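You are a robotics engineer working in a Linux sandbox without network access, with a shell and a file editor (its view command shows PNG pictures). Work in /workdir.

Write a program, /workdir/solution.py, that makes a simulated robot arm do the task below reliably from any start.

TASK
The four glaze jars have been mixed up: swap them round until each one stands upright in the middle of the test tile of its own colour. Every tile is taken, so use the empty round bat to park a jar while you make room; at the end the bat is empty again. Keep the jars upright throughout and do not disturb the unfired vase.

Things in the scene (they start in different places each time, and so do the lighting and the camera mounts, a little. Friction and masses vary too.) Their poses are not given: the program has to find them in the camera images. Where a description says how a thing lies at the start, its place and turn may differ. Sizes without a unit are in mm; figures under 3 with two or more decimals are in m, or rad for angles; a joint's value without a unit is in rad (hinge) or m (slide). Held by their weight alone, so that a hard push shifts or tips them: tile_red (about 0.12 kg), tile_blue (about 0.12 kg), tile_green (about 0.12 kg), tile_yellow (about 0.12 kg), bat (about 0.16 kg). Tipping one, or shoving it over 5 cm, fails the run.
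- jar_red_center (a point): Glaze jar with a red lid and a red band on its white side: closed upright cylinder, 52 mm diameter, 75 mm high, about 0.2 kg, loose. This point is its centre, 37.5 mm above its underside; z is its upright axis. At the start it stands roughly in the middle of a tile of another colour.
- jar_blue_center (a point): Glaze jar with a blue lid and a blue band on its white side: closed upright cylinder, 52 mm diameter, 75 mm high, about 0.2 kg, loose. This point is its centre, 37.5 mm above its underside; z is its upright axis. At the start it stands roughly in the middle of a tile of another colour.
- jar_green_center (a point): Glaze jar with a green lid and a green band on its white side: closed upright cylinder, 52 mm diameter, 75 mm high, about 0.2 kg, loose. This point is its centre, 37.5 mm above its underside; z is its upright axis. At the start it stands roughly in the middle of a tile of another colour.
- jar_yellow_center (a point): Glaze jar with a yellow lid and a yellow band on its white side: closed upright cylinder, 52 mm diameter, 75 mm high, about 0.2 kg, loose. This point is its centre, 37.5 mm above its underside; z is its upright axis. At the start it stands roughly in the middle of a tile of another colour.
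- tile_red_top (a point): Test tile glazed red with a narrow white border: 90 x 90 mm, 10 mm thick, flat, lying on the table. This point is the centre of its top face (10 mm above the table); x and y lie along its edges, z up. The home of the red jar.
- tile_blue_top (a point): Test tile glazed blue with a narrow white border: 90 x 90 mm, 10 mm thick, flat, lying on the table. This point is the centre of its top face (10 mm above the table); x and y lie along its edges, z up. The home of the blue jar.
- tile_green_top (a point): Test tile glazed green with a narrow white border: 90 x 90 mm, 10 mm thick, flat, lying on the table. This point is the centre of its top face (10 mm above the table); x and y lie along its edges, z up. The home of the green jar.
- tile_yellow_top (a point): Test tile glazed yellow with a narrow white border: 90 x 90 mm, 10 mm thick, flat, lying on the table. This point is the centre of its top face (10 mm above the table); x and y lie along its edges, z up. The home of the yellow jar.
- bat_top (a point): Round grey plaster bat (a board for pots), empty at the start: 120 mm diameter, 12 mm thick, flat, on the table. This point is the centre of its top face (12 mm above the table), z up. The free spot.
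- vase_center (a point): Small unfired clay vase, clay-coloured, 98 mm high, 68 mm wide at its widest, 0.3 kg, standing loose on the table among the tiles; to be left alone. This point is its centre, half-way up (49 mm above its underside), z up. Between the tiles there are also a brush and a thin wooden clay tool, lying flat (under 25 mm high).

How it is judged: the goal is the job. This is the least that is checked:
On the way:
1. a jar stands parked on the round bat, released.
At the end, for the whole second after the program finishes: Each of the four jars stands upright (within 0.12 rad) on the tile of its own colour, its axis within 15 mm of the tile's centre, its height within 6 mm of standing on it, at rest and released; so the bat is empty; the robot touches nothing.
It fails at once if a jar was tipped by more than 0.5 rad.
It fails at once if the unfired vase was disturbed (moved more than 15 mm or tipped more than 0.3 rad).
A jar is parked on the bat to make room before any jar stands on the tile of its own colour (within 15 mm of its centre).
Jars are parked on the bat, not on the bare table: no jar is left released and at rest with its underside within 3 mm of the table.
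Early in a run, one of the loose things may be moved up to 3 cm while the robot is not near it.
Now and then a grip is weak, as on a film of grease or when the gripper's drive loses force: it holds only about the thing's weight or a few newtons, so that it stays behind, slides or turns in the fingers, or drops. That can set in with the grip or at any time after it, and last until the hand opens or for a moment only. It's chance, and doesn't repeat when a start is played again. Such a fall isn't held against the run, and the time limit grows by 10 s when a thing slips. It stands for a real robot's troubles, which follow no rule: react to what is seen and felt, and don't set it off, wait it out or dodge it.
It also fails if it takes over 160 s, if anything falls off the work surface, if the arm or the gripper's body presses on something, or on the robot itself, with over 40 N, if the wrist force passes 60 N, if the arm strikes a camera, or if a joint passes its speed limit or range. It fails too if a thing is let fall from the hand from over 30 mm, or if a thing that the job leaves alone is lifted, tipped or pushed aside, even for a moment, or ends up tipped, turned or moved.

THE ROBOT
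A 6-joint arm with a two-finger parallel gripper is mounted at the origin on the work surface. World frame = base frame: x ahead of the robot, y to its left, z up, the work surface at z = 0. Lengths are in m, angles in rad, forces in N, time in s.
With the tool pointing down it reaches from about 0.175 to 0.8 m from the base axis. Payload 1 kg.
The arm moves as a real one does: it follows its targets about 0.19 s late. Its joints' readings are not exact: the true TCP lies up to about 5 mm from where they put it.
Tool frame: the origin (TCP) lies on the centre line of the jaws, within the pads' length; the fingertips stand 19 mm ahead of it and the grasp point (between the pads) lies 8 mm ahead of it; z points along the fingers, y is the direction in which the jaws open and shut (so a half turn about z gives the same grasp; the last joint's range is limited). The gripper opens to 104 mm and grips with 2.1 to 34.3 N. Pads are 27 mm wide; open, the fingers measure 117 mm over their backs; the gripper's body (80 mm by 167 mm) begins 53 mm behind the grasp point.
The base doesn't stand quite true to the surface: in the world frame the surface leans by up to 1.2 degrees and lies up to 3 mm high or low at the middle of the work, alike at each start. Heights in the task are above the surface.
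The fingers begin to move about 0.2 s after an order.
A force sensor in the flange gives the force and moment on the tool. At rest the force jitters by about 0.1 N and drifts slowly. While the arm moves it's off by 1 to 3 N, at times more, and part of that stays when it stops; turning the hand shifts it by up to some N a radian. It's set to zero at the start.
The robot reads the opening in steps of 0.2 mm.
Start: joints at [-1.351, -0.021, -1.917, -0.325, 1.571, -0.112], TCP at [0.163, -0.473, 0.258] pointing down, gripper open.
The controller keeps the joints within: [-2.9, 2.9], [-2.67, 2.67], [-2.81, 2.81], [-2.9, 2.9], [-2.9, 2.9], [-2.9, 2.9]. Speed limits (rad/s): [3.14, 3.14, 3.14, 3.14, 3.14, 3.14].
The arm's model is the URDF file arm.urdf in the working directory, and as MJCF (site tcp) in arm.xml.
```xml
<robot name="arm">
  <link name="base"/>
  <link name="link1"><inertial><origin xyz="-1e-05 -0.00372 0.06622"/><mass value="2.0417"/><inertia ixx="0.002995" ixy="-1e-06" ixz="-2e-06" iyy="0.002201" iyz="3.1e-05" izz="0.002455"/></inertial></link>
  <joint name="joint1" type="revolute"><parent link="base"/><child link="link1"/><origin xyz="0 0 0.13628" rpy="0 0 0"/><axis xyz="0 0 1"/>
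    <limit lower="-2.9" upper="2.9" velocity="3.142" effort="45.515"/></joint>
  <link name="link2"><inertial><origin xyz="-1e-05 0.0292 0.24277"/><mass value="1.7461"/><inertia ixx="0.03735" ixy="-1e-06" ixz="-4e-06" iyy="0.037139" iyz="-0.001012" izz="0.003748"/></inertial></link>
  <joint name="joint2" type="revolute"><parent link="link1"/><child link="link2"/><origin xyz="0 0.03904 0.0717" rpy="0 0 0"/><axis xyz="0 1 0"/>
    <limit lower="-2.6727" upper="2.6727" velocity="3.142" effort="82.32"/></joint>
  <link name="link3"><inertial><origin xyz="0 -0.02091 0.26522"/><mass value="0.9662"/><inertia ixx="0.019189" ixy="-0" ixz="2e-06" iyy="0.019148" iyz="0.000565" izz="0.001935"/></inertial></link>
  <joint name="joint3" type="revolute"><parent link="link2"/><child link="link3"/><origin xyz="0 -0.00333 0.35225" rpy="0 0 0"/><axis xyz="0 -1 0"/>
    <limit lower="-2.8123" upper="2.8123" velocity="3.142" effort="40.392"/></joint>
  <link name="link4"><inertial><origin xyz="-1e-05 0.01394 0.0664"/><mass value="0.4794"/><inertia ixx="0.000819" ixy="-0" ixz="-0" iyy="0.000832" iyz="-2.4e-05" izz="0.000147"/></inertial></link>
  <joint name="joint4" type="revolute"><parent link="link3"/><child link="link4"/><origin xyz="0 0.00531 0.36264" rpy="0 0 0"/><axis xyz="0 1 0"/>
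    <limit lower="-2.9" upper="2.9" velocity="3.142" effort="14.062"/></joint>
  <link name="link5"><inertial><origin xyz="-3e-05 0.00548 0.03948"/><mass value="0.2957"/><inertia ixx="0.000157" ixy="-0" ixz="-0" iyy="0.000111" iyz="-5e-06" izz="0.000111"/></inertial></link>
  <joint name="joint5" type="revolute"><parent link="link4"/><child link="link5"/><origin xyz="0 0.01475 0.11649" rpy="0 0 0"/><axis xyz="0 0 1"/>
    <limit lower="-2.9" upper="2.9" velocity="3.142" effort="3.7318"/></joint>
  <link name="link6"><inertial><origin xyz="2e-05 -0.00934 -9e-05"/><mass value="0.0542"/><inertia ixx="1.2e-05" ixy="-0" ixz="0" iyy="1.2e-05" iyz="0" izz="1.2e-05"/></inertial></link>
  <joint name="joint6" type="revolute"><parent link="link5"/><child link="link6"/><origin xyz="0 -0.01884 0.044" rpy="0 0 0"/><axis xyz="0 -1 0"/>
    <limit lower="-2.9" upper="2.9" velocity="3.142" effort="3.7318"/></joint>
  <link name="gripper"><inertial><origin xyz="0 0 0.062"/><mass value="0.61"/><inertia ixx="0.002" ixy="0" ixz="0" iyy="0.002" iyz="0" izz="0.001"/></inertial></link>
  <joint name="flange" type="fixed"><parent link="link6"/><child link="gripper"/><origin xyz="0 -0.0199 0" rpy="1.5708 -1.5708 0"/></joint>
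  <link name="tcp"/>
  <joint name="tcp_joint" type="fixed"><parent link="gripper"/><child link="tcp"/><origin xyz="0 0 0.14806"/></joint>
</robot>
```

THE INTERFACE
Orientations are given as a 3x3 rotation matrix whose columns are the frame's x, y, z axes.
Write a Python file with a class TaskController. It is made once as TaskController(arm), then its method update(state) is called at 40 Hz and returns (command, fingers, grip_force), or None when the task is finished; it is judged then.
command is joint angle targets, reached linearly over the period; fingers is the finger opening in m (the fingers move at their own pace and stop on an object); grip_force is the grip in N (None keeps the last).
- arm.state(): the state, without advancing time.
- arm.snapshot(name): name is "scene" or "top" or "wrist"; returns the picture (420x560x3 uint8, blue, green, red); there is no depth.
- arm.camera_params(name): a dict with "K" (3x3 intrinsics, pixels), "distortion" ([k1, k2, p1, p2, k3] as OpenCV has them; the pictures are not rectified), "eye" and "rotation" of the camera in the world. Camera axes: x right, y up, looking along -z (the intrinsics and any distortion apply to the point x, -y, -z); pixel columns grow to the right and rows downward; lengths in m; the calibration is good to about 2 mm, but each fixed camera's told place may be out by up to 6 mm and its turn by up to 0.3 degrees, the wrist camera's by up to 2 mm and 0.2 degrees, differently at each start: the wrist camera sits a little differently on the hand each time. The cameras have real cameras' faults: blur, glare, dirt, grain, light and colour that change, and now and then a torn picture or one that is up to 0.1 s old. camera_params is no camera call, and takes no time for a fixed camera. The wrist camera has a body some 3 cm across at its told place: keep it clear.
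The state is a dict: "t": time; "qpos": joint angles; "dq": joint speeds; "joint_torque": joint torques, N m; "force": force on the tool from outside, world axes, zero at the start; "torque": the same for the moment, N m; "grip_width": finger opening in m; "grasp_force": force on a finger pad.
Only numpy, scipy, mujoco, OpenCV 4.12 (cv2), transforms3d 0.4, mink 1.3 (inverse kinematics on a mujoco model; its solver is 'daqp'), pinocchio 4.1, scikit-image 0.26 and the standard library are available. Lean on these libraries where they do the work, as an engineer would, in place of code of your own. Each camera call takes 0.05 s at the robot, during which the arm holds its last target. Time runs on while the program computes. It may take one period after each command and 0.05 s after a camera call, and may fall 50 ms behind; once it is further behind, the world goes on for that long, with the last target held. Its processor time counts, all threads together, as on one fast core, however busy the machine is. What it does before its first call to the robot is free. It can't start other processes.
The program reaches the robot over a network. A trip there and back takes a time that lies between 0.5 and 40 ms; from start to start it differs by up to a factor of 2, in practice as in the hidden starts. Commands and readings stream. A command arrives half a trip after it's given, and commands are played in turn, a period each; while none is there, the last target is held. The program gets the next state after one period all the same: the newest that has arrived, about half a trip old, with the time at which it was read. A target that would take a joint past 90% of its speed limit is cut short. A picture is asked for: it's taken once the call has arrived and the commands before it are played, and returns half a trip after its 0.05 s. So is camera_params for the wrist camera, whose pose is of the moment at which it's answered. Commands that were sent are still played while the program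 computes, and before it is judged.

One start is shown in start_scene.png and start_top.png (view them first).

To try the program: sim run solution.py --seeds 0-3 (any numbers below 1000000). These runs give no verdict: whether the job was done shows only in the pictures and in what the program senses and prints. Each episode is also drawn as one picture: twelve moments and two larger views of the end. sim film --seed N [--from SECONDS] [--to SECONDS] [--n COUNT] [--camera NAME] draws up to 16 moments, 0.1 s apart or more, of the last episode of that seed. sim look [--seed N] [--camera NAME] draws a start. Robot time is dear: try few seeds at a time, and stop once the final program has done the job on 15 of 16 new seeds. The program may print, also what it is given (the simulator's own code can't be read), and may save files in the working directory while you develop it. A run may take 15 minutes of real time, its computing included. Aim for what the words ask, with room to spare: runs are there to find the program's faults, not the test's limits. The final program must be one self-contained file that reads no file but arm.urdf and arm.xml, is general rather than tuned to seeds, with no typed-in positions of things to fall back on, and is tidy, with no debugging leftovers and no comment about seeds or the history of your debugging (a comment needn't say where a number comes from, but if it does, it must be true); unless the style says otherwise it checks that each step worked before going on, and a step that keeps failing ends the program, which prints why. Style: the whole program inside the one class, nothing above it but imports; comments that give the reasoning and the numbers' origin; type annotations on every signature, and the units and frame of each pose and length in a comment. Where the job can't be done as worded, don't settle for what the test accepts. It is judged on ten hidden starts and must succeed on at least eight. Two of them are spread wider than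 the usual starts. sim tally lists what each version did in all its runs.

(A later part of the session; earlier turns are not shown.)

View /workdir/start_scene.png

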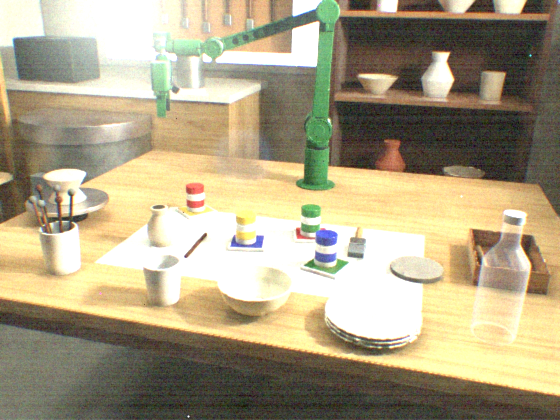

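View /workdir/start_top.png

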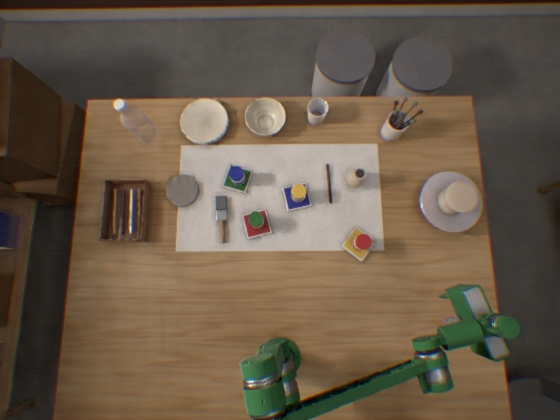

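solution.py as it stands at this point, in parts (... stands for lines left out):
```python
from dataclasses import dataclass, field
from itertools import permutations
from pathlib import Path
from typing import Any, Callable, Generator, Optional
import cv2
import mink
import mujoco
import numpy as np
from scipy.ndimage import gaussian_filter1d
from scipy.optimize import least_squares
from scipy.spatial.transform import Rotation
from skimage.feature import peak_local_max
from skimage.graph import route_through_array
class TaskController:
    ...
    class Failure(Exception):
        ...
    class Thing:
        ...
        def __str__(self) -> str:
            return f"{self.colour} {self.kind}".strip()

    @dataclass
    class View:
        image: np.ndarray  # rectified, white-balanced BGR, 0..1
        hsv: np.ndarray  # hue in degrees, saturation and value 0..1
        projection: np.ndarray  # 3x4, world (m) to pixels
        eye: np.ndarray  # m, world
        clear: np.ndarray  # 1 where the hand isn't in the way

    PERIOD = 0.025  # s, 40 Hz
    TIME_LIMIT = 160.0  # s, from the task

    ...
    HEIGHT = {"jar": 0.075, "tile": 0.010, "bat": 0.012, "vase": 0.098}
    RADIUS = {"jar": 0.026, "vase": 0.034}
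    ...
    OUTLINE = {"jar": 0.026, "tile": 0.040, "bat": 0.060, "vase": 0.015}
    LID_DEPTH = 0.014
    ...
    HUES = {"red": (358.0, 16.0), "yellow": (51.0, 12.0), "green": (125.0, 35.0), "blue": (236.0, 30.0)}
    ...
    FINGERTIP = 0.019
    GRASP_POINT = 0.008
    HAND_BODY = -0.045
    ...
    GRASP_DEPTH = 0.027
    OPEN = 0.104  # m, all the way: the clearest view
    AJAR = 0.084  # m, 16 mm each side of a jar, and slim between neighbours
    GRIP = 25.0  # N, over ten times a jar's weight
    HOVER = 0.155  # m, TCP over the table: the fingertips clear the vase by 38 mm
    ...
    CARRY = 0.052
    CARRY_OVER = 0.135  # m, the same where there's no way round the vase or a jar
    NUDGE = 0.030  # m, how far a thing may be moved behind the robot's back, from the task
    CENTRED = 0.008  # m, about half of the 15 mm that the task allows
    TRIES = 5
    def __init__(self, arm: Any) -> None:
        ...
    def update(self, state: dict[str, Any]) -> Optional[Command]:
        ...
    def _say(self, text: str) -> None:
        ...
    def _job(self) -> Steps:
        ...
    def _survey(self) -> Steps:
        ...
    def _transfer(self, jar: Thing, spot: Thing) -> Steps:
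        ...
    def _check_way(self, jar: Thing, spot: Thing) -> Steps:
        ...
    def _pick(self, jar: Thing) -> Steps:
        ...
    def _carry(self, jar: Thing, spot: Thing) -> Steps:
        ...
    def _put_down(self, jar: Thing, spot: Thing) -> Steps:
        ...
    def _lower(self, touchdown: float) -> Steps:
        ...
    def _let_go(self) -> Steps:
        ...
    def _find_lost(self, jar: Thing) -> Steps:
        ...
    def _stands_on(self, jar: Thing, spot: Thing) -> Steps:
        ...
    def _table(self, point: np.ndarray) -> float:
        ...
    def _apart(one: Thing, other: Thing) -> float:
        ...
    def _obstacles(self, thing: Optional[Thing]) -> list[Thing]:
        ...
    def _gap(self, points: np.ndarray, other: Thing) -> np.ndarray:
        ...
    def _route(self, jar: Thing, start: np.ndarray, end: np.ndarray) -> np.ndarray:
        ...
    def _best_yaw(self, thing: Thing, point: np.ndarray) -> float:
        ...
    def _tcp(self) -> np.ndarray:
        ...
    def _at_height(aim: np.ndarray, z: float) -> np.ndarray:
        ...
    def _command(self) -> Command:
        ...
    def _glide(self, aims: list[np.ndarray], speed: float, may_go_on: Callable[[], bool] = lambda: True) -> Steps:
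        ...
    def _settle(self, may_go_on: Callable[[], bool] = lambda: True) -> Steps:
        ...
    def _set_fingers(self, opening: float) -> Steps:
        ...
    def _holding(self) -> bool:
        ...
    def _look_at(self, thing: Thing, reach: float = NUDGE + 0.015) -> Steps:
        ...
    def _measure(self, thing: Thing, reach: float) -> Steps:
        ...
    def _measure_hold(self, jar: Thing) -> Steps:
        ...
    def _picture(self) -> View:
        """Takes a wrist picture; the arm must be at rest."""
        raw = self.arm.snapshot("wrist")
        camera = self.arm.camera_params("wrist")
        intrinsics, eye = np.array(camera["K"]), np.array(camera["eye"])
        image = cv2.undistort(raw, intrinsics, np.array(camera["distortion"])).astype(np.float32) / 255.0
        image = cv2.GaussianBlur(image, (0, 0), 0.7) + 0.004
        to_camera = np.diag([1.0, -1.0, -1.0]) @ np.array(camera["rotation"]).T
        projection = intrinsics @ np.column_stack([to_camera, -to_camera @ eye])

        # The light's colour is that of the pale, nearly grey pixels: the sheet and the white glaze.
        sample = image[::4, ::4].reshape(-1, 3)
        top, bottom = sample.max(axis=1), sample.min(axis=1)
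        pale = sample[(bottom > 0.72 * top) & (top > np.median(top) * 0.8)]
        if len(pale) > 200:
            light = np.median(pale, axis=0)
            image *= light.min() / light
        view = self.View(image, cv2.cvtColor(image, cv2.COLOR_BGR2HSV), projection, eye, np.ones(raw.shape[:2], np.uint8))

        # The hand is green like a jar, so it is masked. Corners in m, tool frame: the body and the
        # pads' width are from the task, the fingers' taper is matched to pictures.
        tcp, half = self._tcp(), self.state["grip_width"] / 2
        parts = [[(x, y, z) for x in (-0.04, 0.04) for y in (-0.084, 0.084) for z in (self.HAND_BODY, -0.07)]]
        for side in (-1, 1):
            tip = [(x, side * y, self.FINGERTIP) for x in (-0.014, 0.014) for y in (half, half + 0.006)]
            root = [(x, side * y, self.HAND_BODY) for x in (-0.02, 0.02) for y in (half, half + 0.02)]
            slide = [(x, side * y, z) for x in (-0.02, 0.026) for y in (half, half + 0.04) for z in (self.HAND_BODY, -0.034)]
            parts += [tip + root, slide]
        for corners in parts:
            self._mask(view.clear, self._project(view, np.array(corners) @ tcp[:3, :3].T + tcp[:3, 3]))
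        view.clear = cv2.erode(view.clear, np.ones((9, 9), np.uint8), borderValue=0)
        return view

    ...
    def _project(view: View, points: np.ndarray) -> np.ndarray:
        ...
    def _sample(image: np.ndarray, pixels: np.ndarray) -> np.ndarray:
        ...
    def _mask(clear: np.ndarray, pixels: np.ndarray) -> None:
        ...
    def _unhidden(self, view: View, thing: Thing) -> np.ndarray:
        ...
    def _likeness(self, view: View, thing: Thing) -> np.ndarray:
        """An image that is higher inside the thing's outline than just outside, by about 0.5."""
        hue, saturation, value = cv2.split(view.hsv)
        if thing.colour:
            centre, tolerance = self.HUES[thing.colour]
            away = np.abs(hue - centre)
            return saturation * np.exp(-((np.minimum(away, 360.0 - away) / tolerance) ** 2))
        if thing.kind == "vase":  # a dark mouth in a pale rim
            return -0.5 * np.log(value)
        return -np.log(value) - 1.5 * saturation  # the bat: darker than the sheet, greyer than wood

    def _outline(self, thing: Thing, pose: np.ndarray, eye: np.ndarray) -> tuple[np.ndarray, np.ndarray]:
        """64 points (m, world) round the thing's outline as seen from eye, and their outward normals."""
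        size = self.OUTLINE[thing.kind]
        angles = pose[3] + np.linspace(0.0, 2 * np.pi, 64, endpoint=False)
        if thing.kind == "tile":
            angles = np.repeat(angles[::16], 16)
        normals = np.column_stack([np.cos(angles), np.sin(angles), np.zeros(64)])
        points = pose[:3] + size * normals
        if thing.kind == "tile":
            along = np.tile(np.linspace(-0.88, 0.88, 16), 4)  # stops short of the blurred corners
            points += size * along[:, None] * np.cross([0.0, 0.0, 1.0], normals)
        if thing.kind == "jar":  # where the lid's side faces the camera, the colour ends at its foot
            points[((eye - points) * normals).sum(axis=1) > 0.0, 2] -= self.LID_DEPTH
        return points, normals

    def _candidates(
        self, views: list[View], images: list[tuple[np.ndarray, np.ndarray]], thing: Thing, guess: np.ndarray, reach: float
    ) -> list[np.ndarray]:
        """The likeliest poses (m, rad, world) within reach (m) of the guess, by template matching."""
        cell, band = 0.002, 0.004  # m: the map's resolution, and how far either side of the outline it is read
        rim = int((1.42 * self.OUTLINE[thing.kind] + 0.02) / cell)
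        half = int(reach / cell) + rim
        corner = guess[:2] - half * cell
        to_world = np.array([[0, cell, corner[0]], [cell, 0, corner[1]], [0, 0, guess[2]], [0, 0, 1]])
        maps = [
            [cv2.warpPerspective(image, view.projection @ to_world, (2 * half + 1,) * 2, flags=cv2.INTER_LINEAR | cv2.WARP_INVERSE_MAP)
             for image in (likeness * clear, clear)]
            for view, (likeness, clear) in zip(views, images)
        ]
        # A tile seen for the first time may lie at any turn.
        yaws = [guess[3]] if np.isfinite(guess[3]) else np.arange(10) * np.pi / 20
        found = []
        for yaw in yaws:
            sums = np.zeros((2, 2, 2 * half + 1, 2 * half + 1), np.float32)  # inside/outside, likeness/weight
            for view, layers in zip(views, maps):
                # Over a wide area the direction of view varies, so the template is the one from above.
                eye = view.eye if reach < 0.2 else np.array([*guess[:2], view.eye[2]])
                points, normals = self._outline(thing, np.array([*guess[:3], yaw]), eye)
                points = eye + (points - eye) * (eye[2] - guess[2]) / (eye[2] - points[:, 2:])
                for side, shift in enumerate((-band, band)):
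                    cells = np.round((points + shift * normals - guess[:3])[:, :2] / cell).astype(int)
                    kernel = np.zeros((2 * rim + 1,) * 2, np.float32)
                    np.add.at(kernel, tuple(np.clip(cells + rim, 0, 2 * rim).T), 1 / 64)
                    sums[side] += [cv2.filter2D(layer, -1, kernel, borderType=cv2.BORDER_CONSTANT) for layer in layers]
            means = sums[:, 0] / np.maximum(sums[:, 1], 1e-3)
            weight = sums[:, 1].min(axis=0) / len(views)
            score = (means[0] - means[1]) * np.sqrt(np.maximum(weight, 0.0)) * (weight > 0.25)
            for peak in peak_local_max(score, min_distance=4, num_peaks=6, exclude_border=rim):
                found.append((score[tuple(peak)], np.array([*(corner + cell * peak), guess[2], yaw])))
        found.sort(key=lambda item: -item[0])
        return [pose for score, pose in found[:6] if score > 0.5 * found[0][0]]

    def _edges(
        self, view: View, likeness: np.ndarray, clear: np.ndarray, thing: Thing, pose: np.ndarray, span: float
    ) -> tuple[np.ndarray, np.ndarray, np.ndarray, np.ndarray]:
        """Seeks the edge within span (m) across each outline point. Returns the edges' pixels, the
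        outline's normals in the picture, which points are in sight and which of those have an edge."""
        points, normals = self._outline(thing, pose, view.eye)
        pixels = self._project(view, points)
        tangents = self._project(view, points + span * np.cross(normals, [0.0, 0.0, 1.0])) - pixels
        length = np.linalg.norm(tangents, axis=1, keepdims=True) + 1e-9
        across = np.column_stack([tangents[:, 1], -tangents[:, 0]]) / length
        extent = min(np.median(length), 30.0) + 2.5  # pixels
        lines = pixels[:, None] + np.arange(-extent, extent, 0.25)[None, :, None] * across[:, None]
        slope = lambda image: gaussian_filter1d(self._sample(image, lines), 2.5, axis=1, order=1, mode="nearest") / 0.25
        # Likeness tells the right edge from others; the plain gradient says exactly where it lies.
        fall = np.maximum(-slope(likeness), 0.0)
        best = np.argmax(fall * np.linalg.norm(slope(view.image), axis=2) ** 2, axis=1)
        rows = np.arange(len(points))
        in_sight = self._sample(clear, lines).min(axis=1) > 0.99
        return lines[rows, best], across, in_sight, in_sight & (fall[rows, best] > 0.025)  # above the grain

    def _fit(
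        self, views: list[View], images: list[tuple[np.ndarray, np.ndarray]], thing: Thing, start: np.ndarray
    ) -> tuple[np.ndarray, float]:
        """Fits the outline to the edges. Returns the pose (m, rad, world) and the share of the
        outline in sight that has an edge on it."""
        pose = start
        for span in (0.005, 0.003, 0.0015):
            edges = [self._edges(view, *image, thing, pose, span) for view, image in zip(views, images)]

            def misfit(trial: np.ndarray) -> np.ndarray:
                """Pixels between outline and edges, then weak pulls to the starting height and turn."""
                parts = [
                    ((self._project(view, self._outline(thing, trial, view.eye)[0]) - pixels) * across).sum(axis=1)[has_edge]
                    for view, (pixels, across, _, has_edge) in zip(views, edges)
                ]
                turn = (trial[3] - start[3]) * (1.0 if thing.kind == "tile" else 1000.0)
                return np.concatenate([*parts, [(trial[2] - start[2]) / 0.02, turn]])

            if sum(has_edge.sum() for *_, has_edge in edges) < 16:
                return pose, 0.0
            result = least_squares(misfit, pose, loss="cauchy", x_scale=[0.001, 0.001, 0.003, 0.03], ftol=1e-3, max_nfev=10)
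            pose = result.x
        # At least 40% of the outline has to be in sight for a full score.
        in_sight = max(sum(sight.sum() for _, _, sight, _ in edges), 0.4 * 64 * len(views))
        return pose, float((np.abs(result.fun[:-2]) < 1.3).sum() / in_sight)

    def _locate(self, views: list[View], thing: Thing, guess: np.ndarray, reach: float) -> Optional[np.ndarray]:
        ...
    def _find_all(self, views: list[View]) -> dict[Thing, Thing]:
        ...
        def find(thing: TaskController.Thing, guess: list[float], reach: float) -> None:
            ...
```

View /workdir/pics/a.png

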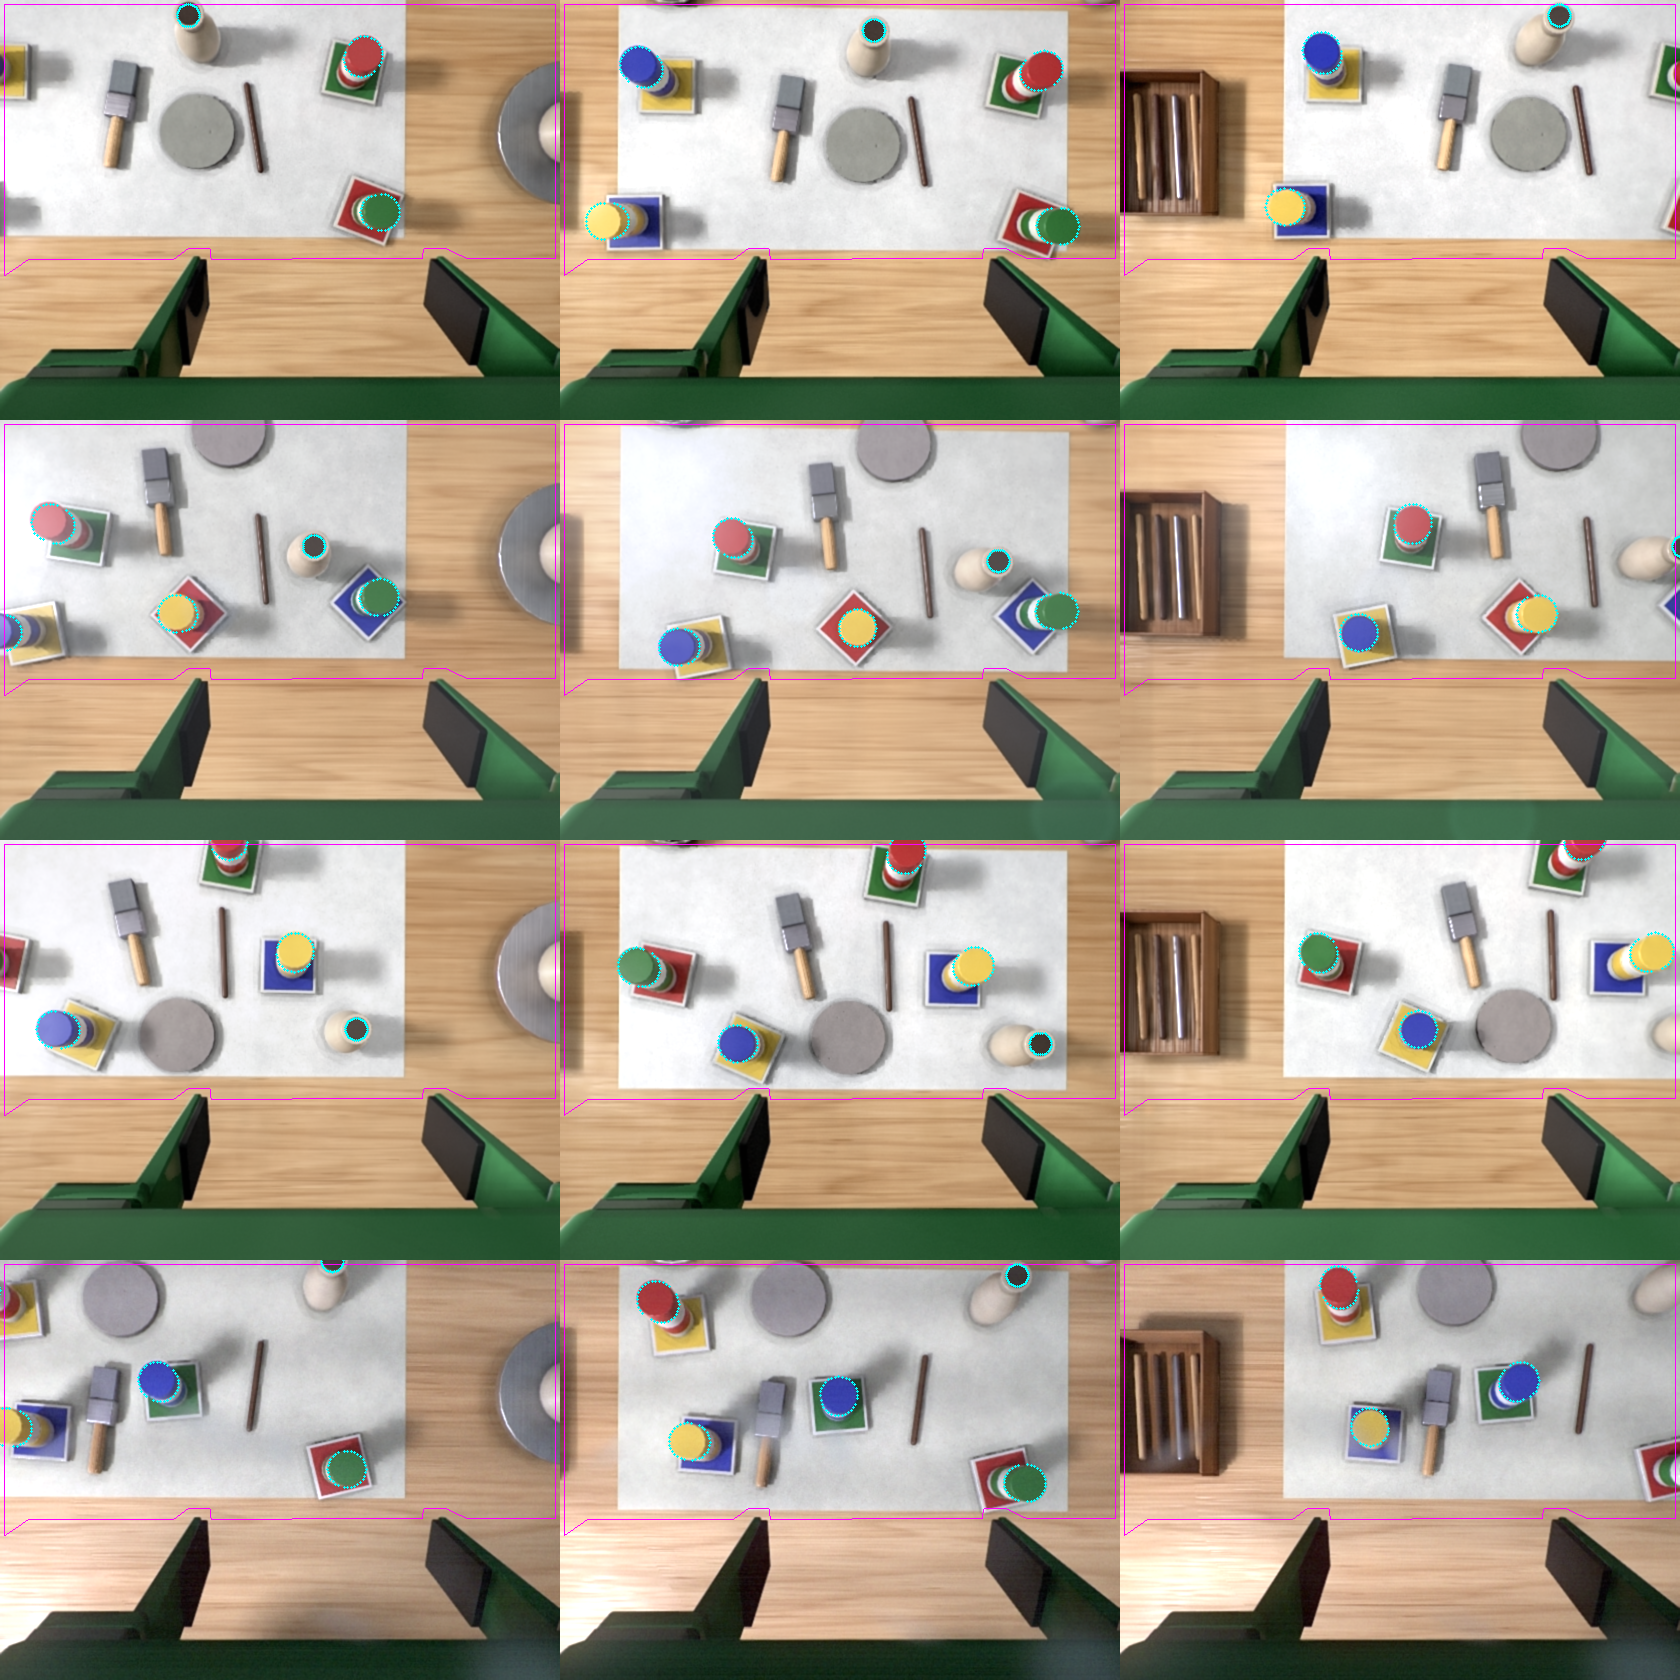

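```bash
cd /workdir; python3 - <<'E'
s=open('solution.py').read()
def rep(a,b):
    global s
    assert s.count(a)==1,a
    s=s.replace(a,b)
rep("""Corners in m, tool frame: the body and the
        # pads' width are from the task, the fingers' taper is matched to pictures.""","""The corners (m, tool frame) of its housing,
        # fingers and finger slides are matched to pictures.""")
rep("for z in (self.HAND_BODY, -0.07)]]","for z in (-0.085, -0.11)]]")
rep("""for x in (-0.02, 0.02) for y in (half, half + 0.02)]""","""for x in (-0.014, 0.014) for y in (half, half + 0.012)]""")
rep("""for x in (-0.02, 0.026) for y in (half, half + 0.04) for z in (self.HAND_BODY, -0.034)]""","""for x in (-0.014, 0.014) for y in (half, half + 0.04) for z in (self.HAND_BODY, -0.07)]""")
a=s.index("        maps = [\n"); b=s.index("            for peak in peak_local_max")
s=s[:a]+'''        size, flags = (2 * half + 1,) * 2, cv2.INTER_LINEAR | cv2.WARP_INVERSE_MAP
        maps = [
            cv2.warpPerspective(cv2.merge([clear, clear * like, clear * like**2]), view.projection @ to_world, size, flags=flags)
            for view, (like, clear) in zip(views, images)
        ]
        # One picture has one direction of view; for several, the template is the one from above.
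        eye = views[0].eye if len(views) == 1 else guess[:3] + [0.0, 0.0, 1.0]
        moments = sum(maps) / len(maps)
        # A tile seen for the first time may lie at any turn.
        yaws = [guess[3]] if np.isfinite(guess[3]) else np.arange(10) * np.pi / 20
        found = []
        for yaw in yaws:
            points, normals = self._outline(thing, np.array([*guess[:3], yaw]), eye)
            points = eye + (points - eye) * (eye[2] - guess[2]) / (eye[2] - points[:, 2:])
            inner, outer = (np.round((points + shift * normals - guess[:3])[:, 1::-1] / cell).astype(np.int32) + rim for shift in (-band, band))
            kernels = np.zeros((2, 2 * rim + 1, 2 * rim + 1), np.float32)
            cv2.fillPoly(kernels[0], [inner], 1.0)
            cv2.polylines(kernels[1], [outer], True, 1.0)
            inside, outside = (cv2.filter2D(moments, -1, kernel / kernel.sum(), borderType=cv2.BORDER_CONSTANT) for kernel in kernels)
            in_sight = np.minimum(inside[..., 0], outside[..., 0])
            inside, outside = (sums / np.maximum(sums[..., :1], 1e-3) for sums in (inside, outside))
            # The thing is even in colour and stands out from what is round it.
            spread = np.sqrt(np.maximum(inside[..., 2] - inside[..., 1] ** 2, 0.0))
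            score = (inside[..., 1] - 0.7 * spread - outside[..., 1]) * (in_sight > 0.2)
'''+s[b:]
rep("peak_local_max(score, min_distance=4,","peak_local_max(score, min_distance=4, threshold_abs=0.02,")
rep("""        if thing.kind == "vase":  # a dark mouth in a pale rim
            return -0.5 * np.log(value)
        return -np.log(value) - 1.5 * saturation""","""        darkness = np.log(np.median(value[view.clear > 0]) / value)  # relative, as the exposure varies
        if thing.kind == "vase":  # a dark mouth in a pale rim
            return 0.5 * darkness
        return darkness - 1.5 * saturation""")
rep("""        return lines[rows, best], across, in_sight,""","""        # An edge may be off by a pixel plus 1 mm, or plus 2.5 mm where the bat's shadow blurs its rim.
        tolerance = 1.0 + length / span * (0.0025 if thing.kind == "bat" else 0.001)
        return lines[rows, best], across / tolerance, in_sight,""")
rep("""outline's normals in the picture, which""","""outline's normals in the picture over the tolerance, which""")
rep("Pixels between outline and edges,","Gaps between outline and edges in tolerances,")
rep("< 1.3).sum()","< 1.0).sum()")
rep('loss="cauchy",','loss="cauchy", f_scale=0.5,')
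rep("/ 0.02, turn]","/ 0.03, turn]")
open('solution.py','w').write(s)
E
python3 dev/off.py
```

View /workdir/pics/a.png

```text
    red jar [ 0.614 -0.276  0.085  0.   ] [ 0.6192 -0.2794  0.0766 -0.    ] 0.95
    yellow jar [0.404 0.34  0.085 0.   ] [0.4034 0.3459 0.0758 0.    ] 0.72
    green jar [ 0.396 -0.3    0.085  0.   ] [ 0.3952 -0.304   0.0763 -0.    ] 0.88
    blue jar [0.622 0.29  0.085 0.   ] [0.6208 0.2895 0.0863 0.    ] 0.95
    vase [ 0.662 -0.036  0.098  0.   ] [ 0.6633 -0.0356  0.0971 -0.    ] 0.85
    bat [0.706 0.31  0.012 0.   ] [0.7046 0.3046 0.0146 0.    ] 0.35
    bat [0.406 0.26  0.012 0.   ] [ 0.4113  0.2535 -0.0052  0.    ] 0.25
    bat [ 0.612 -0.308  0.012  0.   ] [ 0.6284 -0.3121 -0.008   0.    ] 0.63
    bat [ 0.406 -0.202  0.012  0.   ] [ 0.4111 -0.2047  0.0108  0.    ] 0.27
    bat [0.618 0.196 0.012 0.   ] [0.6179 0.1858 0.0171 0.    ] 0.22
    bat [0.524 0.312 0.012 0.   ] [0.5188 0.3071 0.0147 0.    ] 0.28
    green tile [ 0.6252 -0.2834  0.0016  1.4137] [ 0.6216 -0.2813  0.0074  1.3569] 0.85
    blue tile [0.3994 0.3419 0.0008 0.    ] [0.3991 0.3368 0.0179 0.0118] 1.0
    red tile [ 0.3972 -0.308   0.0013  1.2566] [ 0.3965 -0.3054  0.0084  1.2091] 1.0
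    yellow tile [0.6208 0.2855 0.0113 0.    ] [ 0.6187  0.2846  0.0162 -0.0067] 0.85
{'red jar': 'green tile', 'yellow jar': 'blue tile', 'green jar': 'red tile', 'blue jar': 'yellow tile'} [-0.0083  0.0151  0.0063] 0.04376411437988281 4.131765842437744
    red jar [0.548 0.162 0.085 0.   ] [0.5502 0.1625 0.0818 0.    ] 0.82
    yellow jar [ 0.422 -0.014  0.085  0.   ] [ 0.4217 -0.0143  0.0818 -0.    ] 0.79
    green jar [ 0.446 -0.298  0.085  0.   ] [ 0.4456 -0.3028  0.0758 -0.    ] 0.88
    blue jar [0.394 0.238 0.085 0.   ] [0.3953 0.2387 0.083  0.    ] 0.8
    vase [ 0.512 -0.204  0.098  0.   ] [ 0.5131 -0.2059  0.0955  0.    ] 1.0
    bat [0.542 0.092 0.012 0.   ] [0.5482 0.0934 0.0075 0.    ] 0.35
    bat [0.406 0.312 0.012 0.   ] [ 0.4126  0.3099  0.0077 -0.    ] 0.38
    bat [0.402 0.15  0.012 0.   ] [0.4103 0.1388 0.0134 0.    ] 0.35
    bat [ 0.478 -0.308  0.012  0.   ] [ 0.4759 -0.3059  0.0082 -0.    ] 0.38
    bat [ 0.404 -0.092  0.012  0.   ] [ 0.4089 -0.0964  0.0082  0.    ] 0.42
    bat [ 0.514 -0.24   0.012  0.   ] [ 0.5054 -0.2315  0.019  -0.    ] 0.35
FAIL the bat wasn't found
    red jar [ 0.694 -0.084  0.085  0.   ] [ 0.704  -0.086   0.0735  0.    ] 0.83
    yellow jar [ 0.536 -0.178  0.085  0.   ] [ 0.539  -0.1814  0.0768  0.    ] 0.83
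    green jar [0.536 0.294 0.085 0.   ] [0.5376 0.2965 0.0808 0.    ] 0.93
    blue jar [0.428 0.154 0.085 0.   ] [0.4281 0.1546 0.0842 0.    ] 0.81
    vase [ 0.428 -0.262  0.098  0.   ] [ 0.4269 -0.2644  0.094   0.    ] 1.0
    bat [ 0.406 -0.31   0.012  0.   ] [ 0.4091 -0.311  -0.0089 -0.    ] 0.56
    bat [0.408 0.062 0.012 0.   ] [0.4113 0.0588 0.0012 0.    ] 0.34
    bat [0.522 0.206 0.012 0.   ] [0.5223 0.1962 0.018  0.    ] 0.3
    bat [0.408 0.312 0.012 0.   ] [ 0.4128  0.3115  0.0055 -0.    ] 0.27
    green tile [ 0.708  -0.082  -0.0015  1.4137] [ 0.7037 -0.0817  0.0075  1.3904] 0.86
    blue tile [ 0.535  -0.1774  0.0018  0.    ] [ 0.5341 -0.1758  0.0063 -0.0242] 0.9
    red tile [0.5436 0.2965 0.0058 1.4137] [0.5406 0.2922 0.0158 1.3657] 0.91
    yellow tile [0.4221 0.1566 0.0092 1.0996] [0.4218 0.1557 0.0135 1.1593] 0.96
{'red jar': 'green tile', 'yellow jar': 'blue tile', 'green jar': 'red tile', 'blue jar': 'yellow tile'} [-0.006   0.0189  0.0033] 0.06848931312561035 4.117568254470825
    red jar [0.656 0.266 0.085 0.   ] [0.6566 0.2659 0.0862 0.    ] 1.0
    yellow jar [0.46  0.222 0.085 0.   ] [0.4597 0.2232 0.0841 0.    ] 0.77
    green jar [ 0.4   -0.252  0.085  0.   ] [ 0.3997 -0.2557  0.0778 -0.    ] 0.81
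    blue jar [0.524 0.012 0.085 0.   ] [ 0.5239  0.0121  0.0838 -0.    ] 0.94
    vase [ 0.684 -0.23   0.098  0.   ] [ 0.6818 -0.2293  0.0991 -0.    ] 0.85
    bat [ 0.708 -0.308  0.012  0.   ] [ 0.7068 -0.3119 -0.0057 -0.    ] 0.29
    bat [ 0.406 -0.314  0.012  0.   ] [ 0.4065 -0.3133 -0.0082 -0.    ] 0.58
    bat [ 0.436 -0.328  0.012  0.   ] [ 0.433  -0.3298 -0.0108  0.    ] 0.22
    bat [0.406 0.316 0.012 0.   ] [ 0.4099  0.3175 -0.0029 -0.    ] 0.36
    bat [0.56  0.258 0.012 0.   ] [0.5596 0.2557 0.0087 0.    ] 0.3
    bat [0.69  0.254 0.012 0.   ] [0.6985 0.2516 0.0229 0.    ] 0.35
    yellow tile [0.6526 0.2679 0.0112 0.1571] [0.6524 0.2668 0.0157 0.1232] 0.88
    blue tile [0.4597 0.2232 0.0091 1.4137] [0.4597 0.2205 0.0172 1.4929] 0.95
    red tile [ 0.4017 -0.2597  0.0028  0.3142] [ 0.4024 -0.2578  0.0092  0.2448] 0.96
    green tile [0.5239 0.0121 0.0088 0.1571] [0.5244 0.0116 0.0123 0.0851] 0.92
{'red jar': 'yellow tile', 'yellow jar': 'blue tile', 'green jar': 'red tile', 'blue jar': 'green tile'} [0.0006 0.0127 0.0028] 0.1268937587738037 4.315359115600586
    red jar [0.53  0.168 0.085 0.   ] [ 0.5313  0.1687  0.0844 -0.    ] 0.88
    yellow jar [0.506 0.318 0.085 0.   ] [0.5086 0.3242 0.0784 0.    ] 0.8
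    green jar [ 0.494 -0.14   0.085  0.   ] [ 0.4948 -0.1427  0.0793 -0.    ] 0.81
    blue jar [0.608 0.006 0.085 0.   ] [ 0.6111  0.0072  0.0813 -0.    ] 0.9
    vase [ 0.444 -0.03   0.098  0.   ] [ 0.4436 -0.0314  0.0987 -0.    ] 0.99
    bat [ 0.622 -0.248  0.012  0.   ] [ 0.6241 -0.2555  0.007  -0.    ] 0.6
    bat [ 0.632 -0.266  0.012  0.   ] [ 0.619  -0.2537  0.0248 -0.    ] 0.55
    bat [0.514 0.244 0.012 0.   ] [ 0.5187  0.2325  0.0152 -0.    ] 0.3
    green tile [0.5293 0.1687 0.0094 0.    ] [0.5292 0.1685 0.014  0.0214] 0.98
    red tile [0.5086 0.3302 0.0034 0.1571] [0.5064 0.326  0.0147 0.1617] 1.0
    blue tile [ 0.4968 -0.1447  0.0043  0.4712] [ 0.4976 -0.1443  0.0076  0.4634] 0.95
    yellow tile [0.6191 0.0092 0.0063 1.2566] [0.6168 0.0086 0.0123 1.2142] 0.97
{'red jar': 'green tile', 'yellow jar': 'red tile', 'green jar': 'blue tile', 'blue jar': 'yellow tile'} [ 0.0082  0.0138 -0.0033] 0.08751845359802246 4.052058458328247
```

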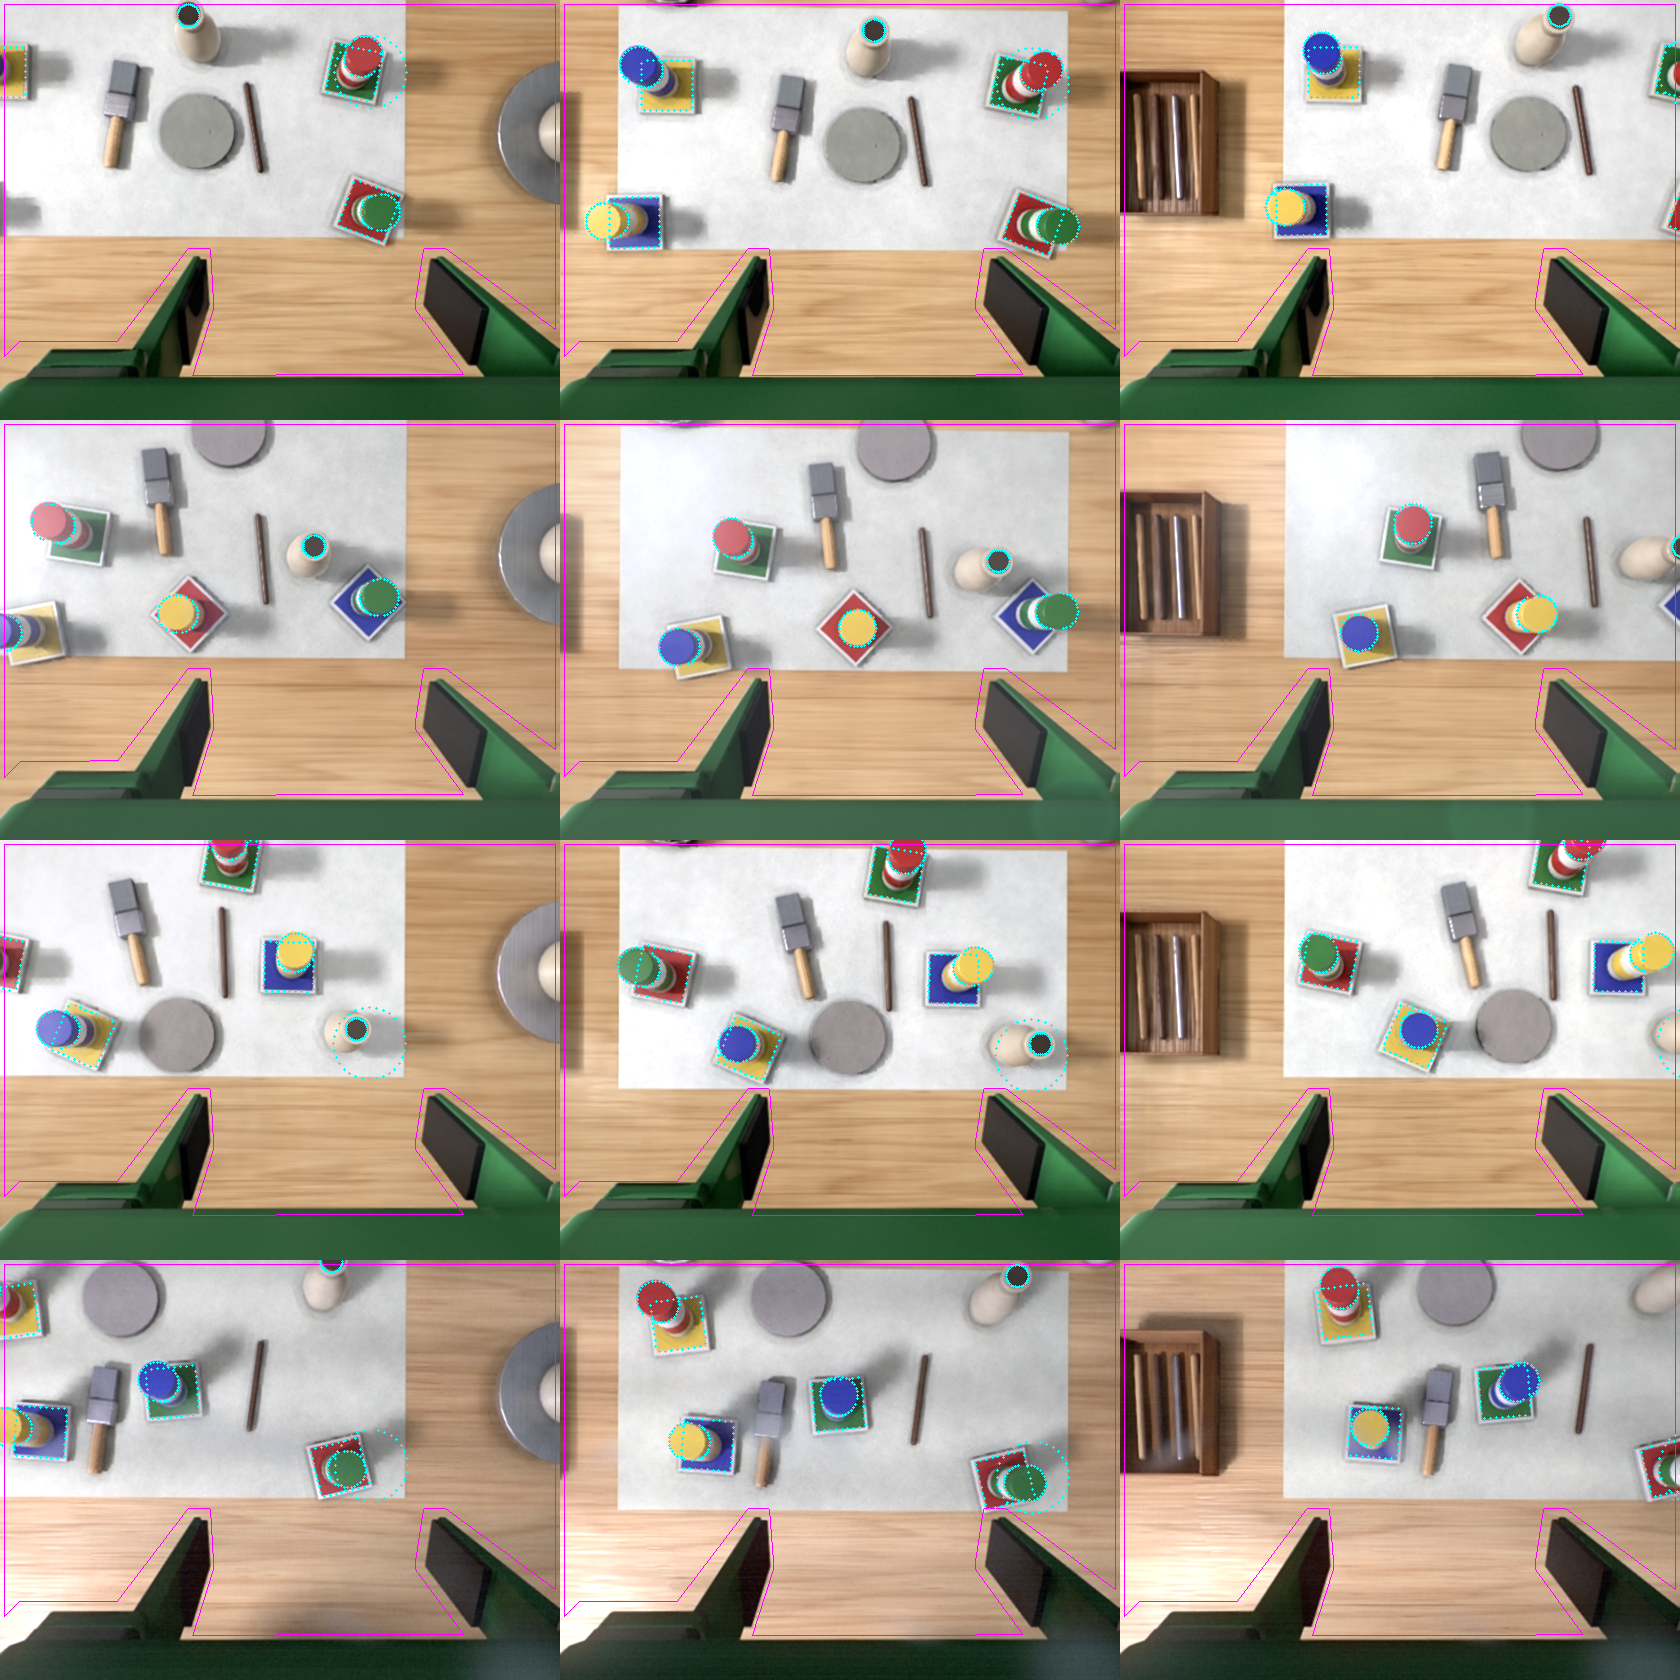

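```bash
cd /workdir; cat > dev/ed.py <<'E'
class Ed:
    def __enter__(s): s.s=open('/workdir/solution.py').read(); return s
    def __call__(s,a,b):
        assert s.s.count(a)==1,(s.s.count(a),a)
        s.s=s.s.replace(a,b)
    def span(s,a,b,new):
        i=s.s.index(a); j=s.s.index(b,i); s.s=s.s[:i]+new+s.s[j:]
    def __exit__(s,t,*a):
        if t is None: open('/workdir/solution.py','w').write(s.s)
E
cd dev; python3 - <<'E'
from ed import Ed
with Ed() as r:
    r.span("        darkness = np.log(np.median","    def _outline",'''        darkness = np.log(view.white / value)
        if thing.kind == "vase":  # a dark mouth in a pale rim
            return 0.5 * darkness
        # The bat is darker than the sheet and greyer than the wood, whose saturation is 0.35 or more.
        return np.clip(darkness, 0.0, 0.9) * np.clip((0.32 - saturation) / 0.12, 0.0, 1.0)

''')
    r("        projection: np.ndarray  # 3x4","        white: float  # the value of white things in full light\n        projection: np.ndarray  # 3x4")
    r("""        view = self.View(image, cv2.cvtColor(image, cv2.COLOR_BGR2HSV), projection, eye, np.ones(raw.shape[:2], np.uint8))""",
"""        hsv = cv2.cvtColor(image, cv2.COLOR_BGR2HSV)
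        white = float(np.percentile(image[::4, ::4].min(axis=2), 96))
        view = self.View(image, hsv, white, projection, eye, np.ones(raw.shape[:2], np.uint8))""")
    r("""        cell, band = 0.002, 0.004  # m: the map's resolution, and how far either side of the outline it is read
""","""        cell = 0.002  # m, the map's resolution
        band = 0.008 if thing.kind == "bat" else 0.004  # m either side of the outline, left out as unsure
""")
    r("for z in (-0.085, -0.11)]]","for z in (-0.083, -0.11)]]")
E
cd ..; python3 -m cProfile -s tottime dev/off.py > /tmp/o; grep -E "bat|FAIL|\{'" /tmp/o|head -40; grep -A14 tottime /tmp/o
```

```text
    bat [ 0.522 -0.032  0.012  0.   ] [ 0.5204 -0.0301  0.0232 -0.    ] 0.83
{'red jar': 'green tile', 'yellow jar': 'blue tile', 'green jar': 'red tile', 'blue jar': 'yellow tile'} [-0.0083  0.0151  0.0063] 0.04379987716674805 4.091397762298584
    bat [ 0.706 -0.082  0.012  0.   ] [ 0.7111 -0.0807  0.0191  0.    ] 0.83
{'red jar': 'green tile', 'yellow jar': 'red tile', 'green jar': 'blue tile', 'blue jar': 'yellow tile'} [ 0.0133  0.0143 -0.0065] 0.03995108604431152 4.164757251739502
    bat [ 0.43  -0.02   0.012  0.   ] [ 0.4358 -0.0119  0.0154 -0.    ] 0.53
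    bat [0.62  0.078 0.012 0.   ] [0.613  0.094  0.0061 0.    ] 0.32
    bat [ 0.712 -0.17   0.012  0.   ] [ 0.715  -0.1642  0.0175 -0.    ] 0.2
    bat [0.428 0.016 0.012 0.   ] [0.424  0.0017 0.0167 0.    ] 0.52
{'red jar': 'green tile', 'yellow jar': 'blue tile', 'green jar': 'red tile', 'blue jar': 'yellow tile'} [-0.006   0.0189  0.0033] 0.06419110298156738 4.429444313049316
    bat [0.514 0.132 0.012 0.   ] [0.5182 0.1402 0.0087 0.    ] 0.44
    bat [0.742 0.214 0.012 0.   ] [ 0.7402  0.2265  0.0096 -0.    ] 0.43
    bat [0.686 0.076 0.012 0.   ] [ 0.692   0.0853  0.0128 -0.    ] 0.53
    bat [0.678 0.086 0.012 0.   ] [0.6877 0.0898 0.0207 0.    ] 0.67
    bat [ 0.434 -0.314  0.012  0.   ] [ 0.4338 -0.3097 -0.0009 -0.    ] 0.25
    bat [ 0.728 -0.304  0.012  0.   ] [ 0.7317 -0.314  -0.0085 -0.    ] 0.22
{'red jar': 'yellow tile', 'yellow jar': 'blue tile', 'green jar': 'red tile', 'blue jar': 'green tile'} [0.0006 0.0127 0.0028] 0.18062090873718262 4.5900702476501465
    bat [ 0.626 -0.246  0.012  0.   ] [ 0.6237 -0.2549  0.0081 -0.    ] 0.64
    bat [ 0.624 -0.256  0.012  0.   ] [ 0.6232 -0.2543  0.01   -0.    ] 0.62
    bat [0.46  0.038 0.012 0.   ] [0.4514 0.0267 0.0149 0.    ] 0.38
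{'red jar': 'green tile', 'yellow jar': 'red tile', 'green jar': 'blue tile', 'blue jar': 'yellow tile'} [ 0.0082  0.0138 -0.0033] 0.08069109916687012 4.496083974838257
       68    0.000    0.000    0.000    0.000 _util.py:1172(_apply_over_batch)
   ncalls  tottime  percall  cumtime  percall filename:lineno(function)
      460   16.839    0.037   16.839    0.037 {filter2D}
      150    0.547    0.004    0.547    0.004 {warpPerspective}
      690    0.413    0.001    0.413    0.001 solution.py:601(<genexpr>)
    11519    0.284    0.000    1.116    0.000 solution.py:556(_outline)
       15    0.267    0.018    0.409    0.027 solution.py:479(_picture)
       50    0.262    0.005   18.662    0.373 solution.py:571(_candidates)
      210    0.231    0.001    0.231    0.001 {split}
      210    0.228    0.001    0.463    0.002 solution.py:543(_likeness)
    33936    0.193    0.000    0.193    0.000 {method 'reduce' of 'numpy.ufunc' objects}
    12819    0.184    0.000    0.184    0.000 solution.py:516(_project)
    15849    0.183    0.000    0.282    0.000 function_base.py:26(linspace)
      460    0.141    0.000    0.141    0.000 {built-in method scipy.ndimage._nd_image.min_or_max_filter1d}
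        1    0.140    0.140    0.140    0.140 {imwrite}
     4730    0.103    0.000    0.349    0.000 numeric.py:1556(cross)
```

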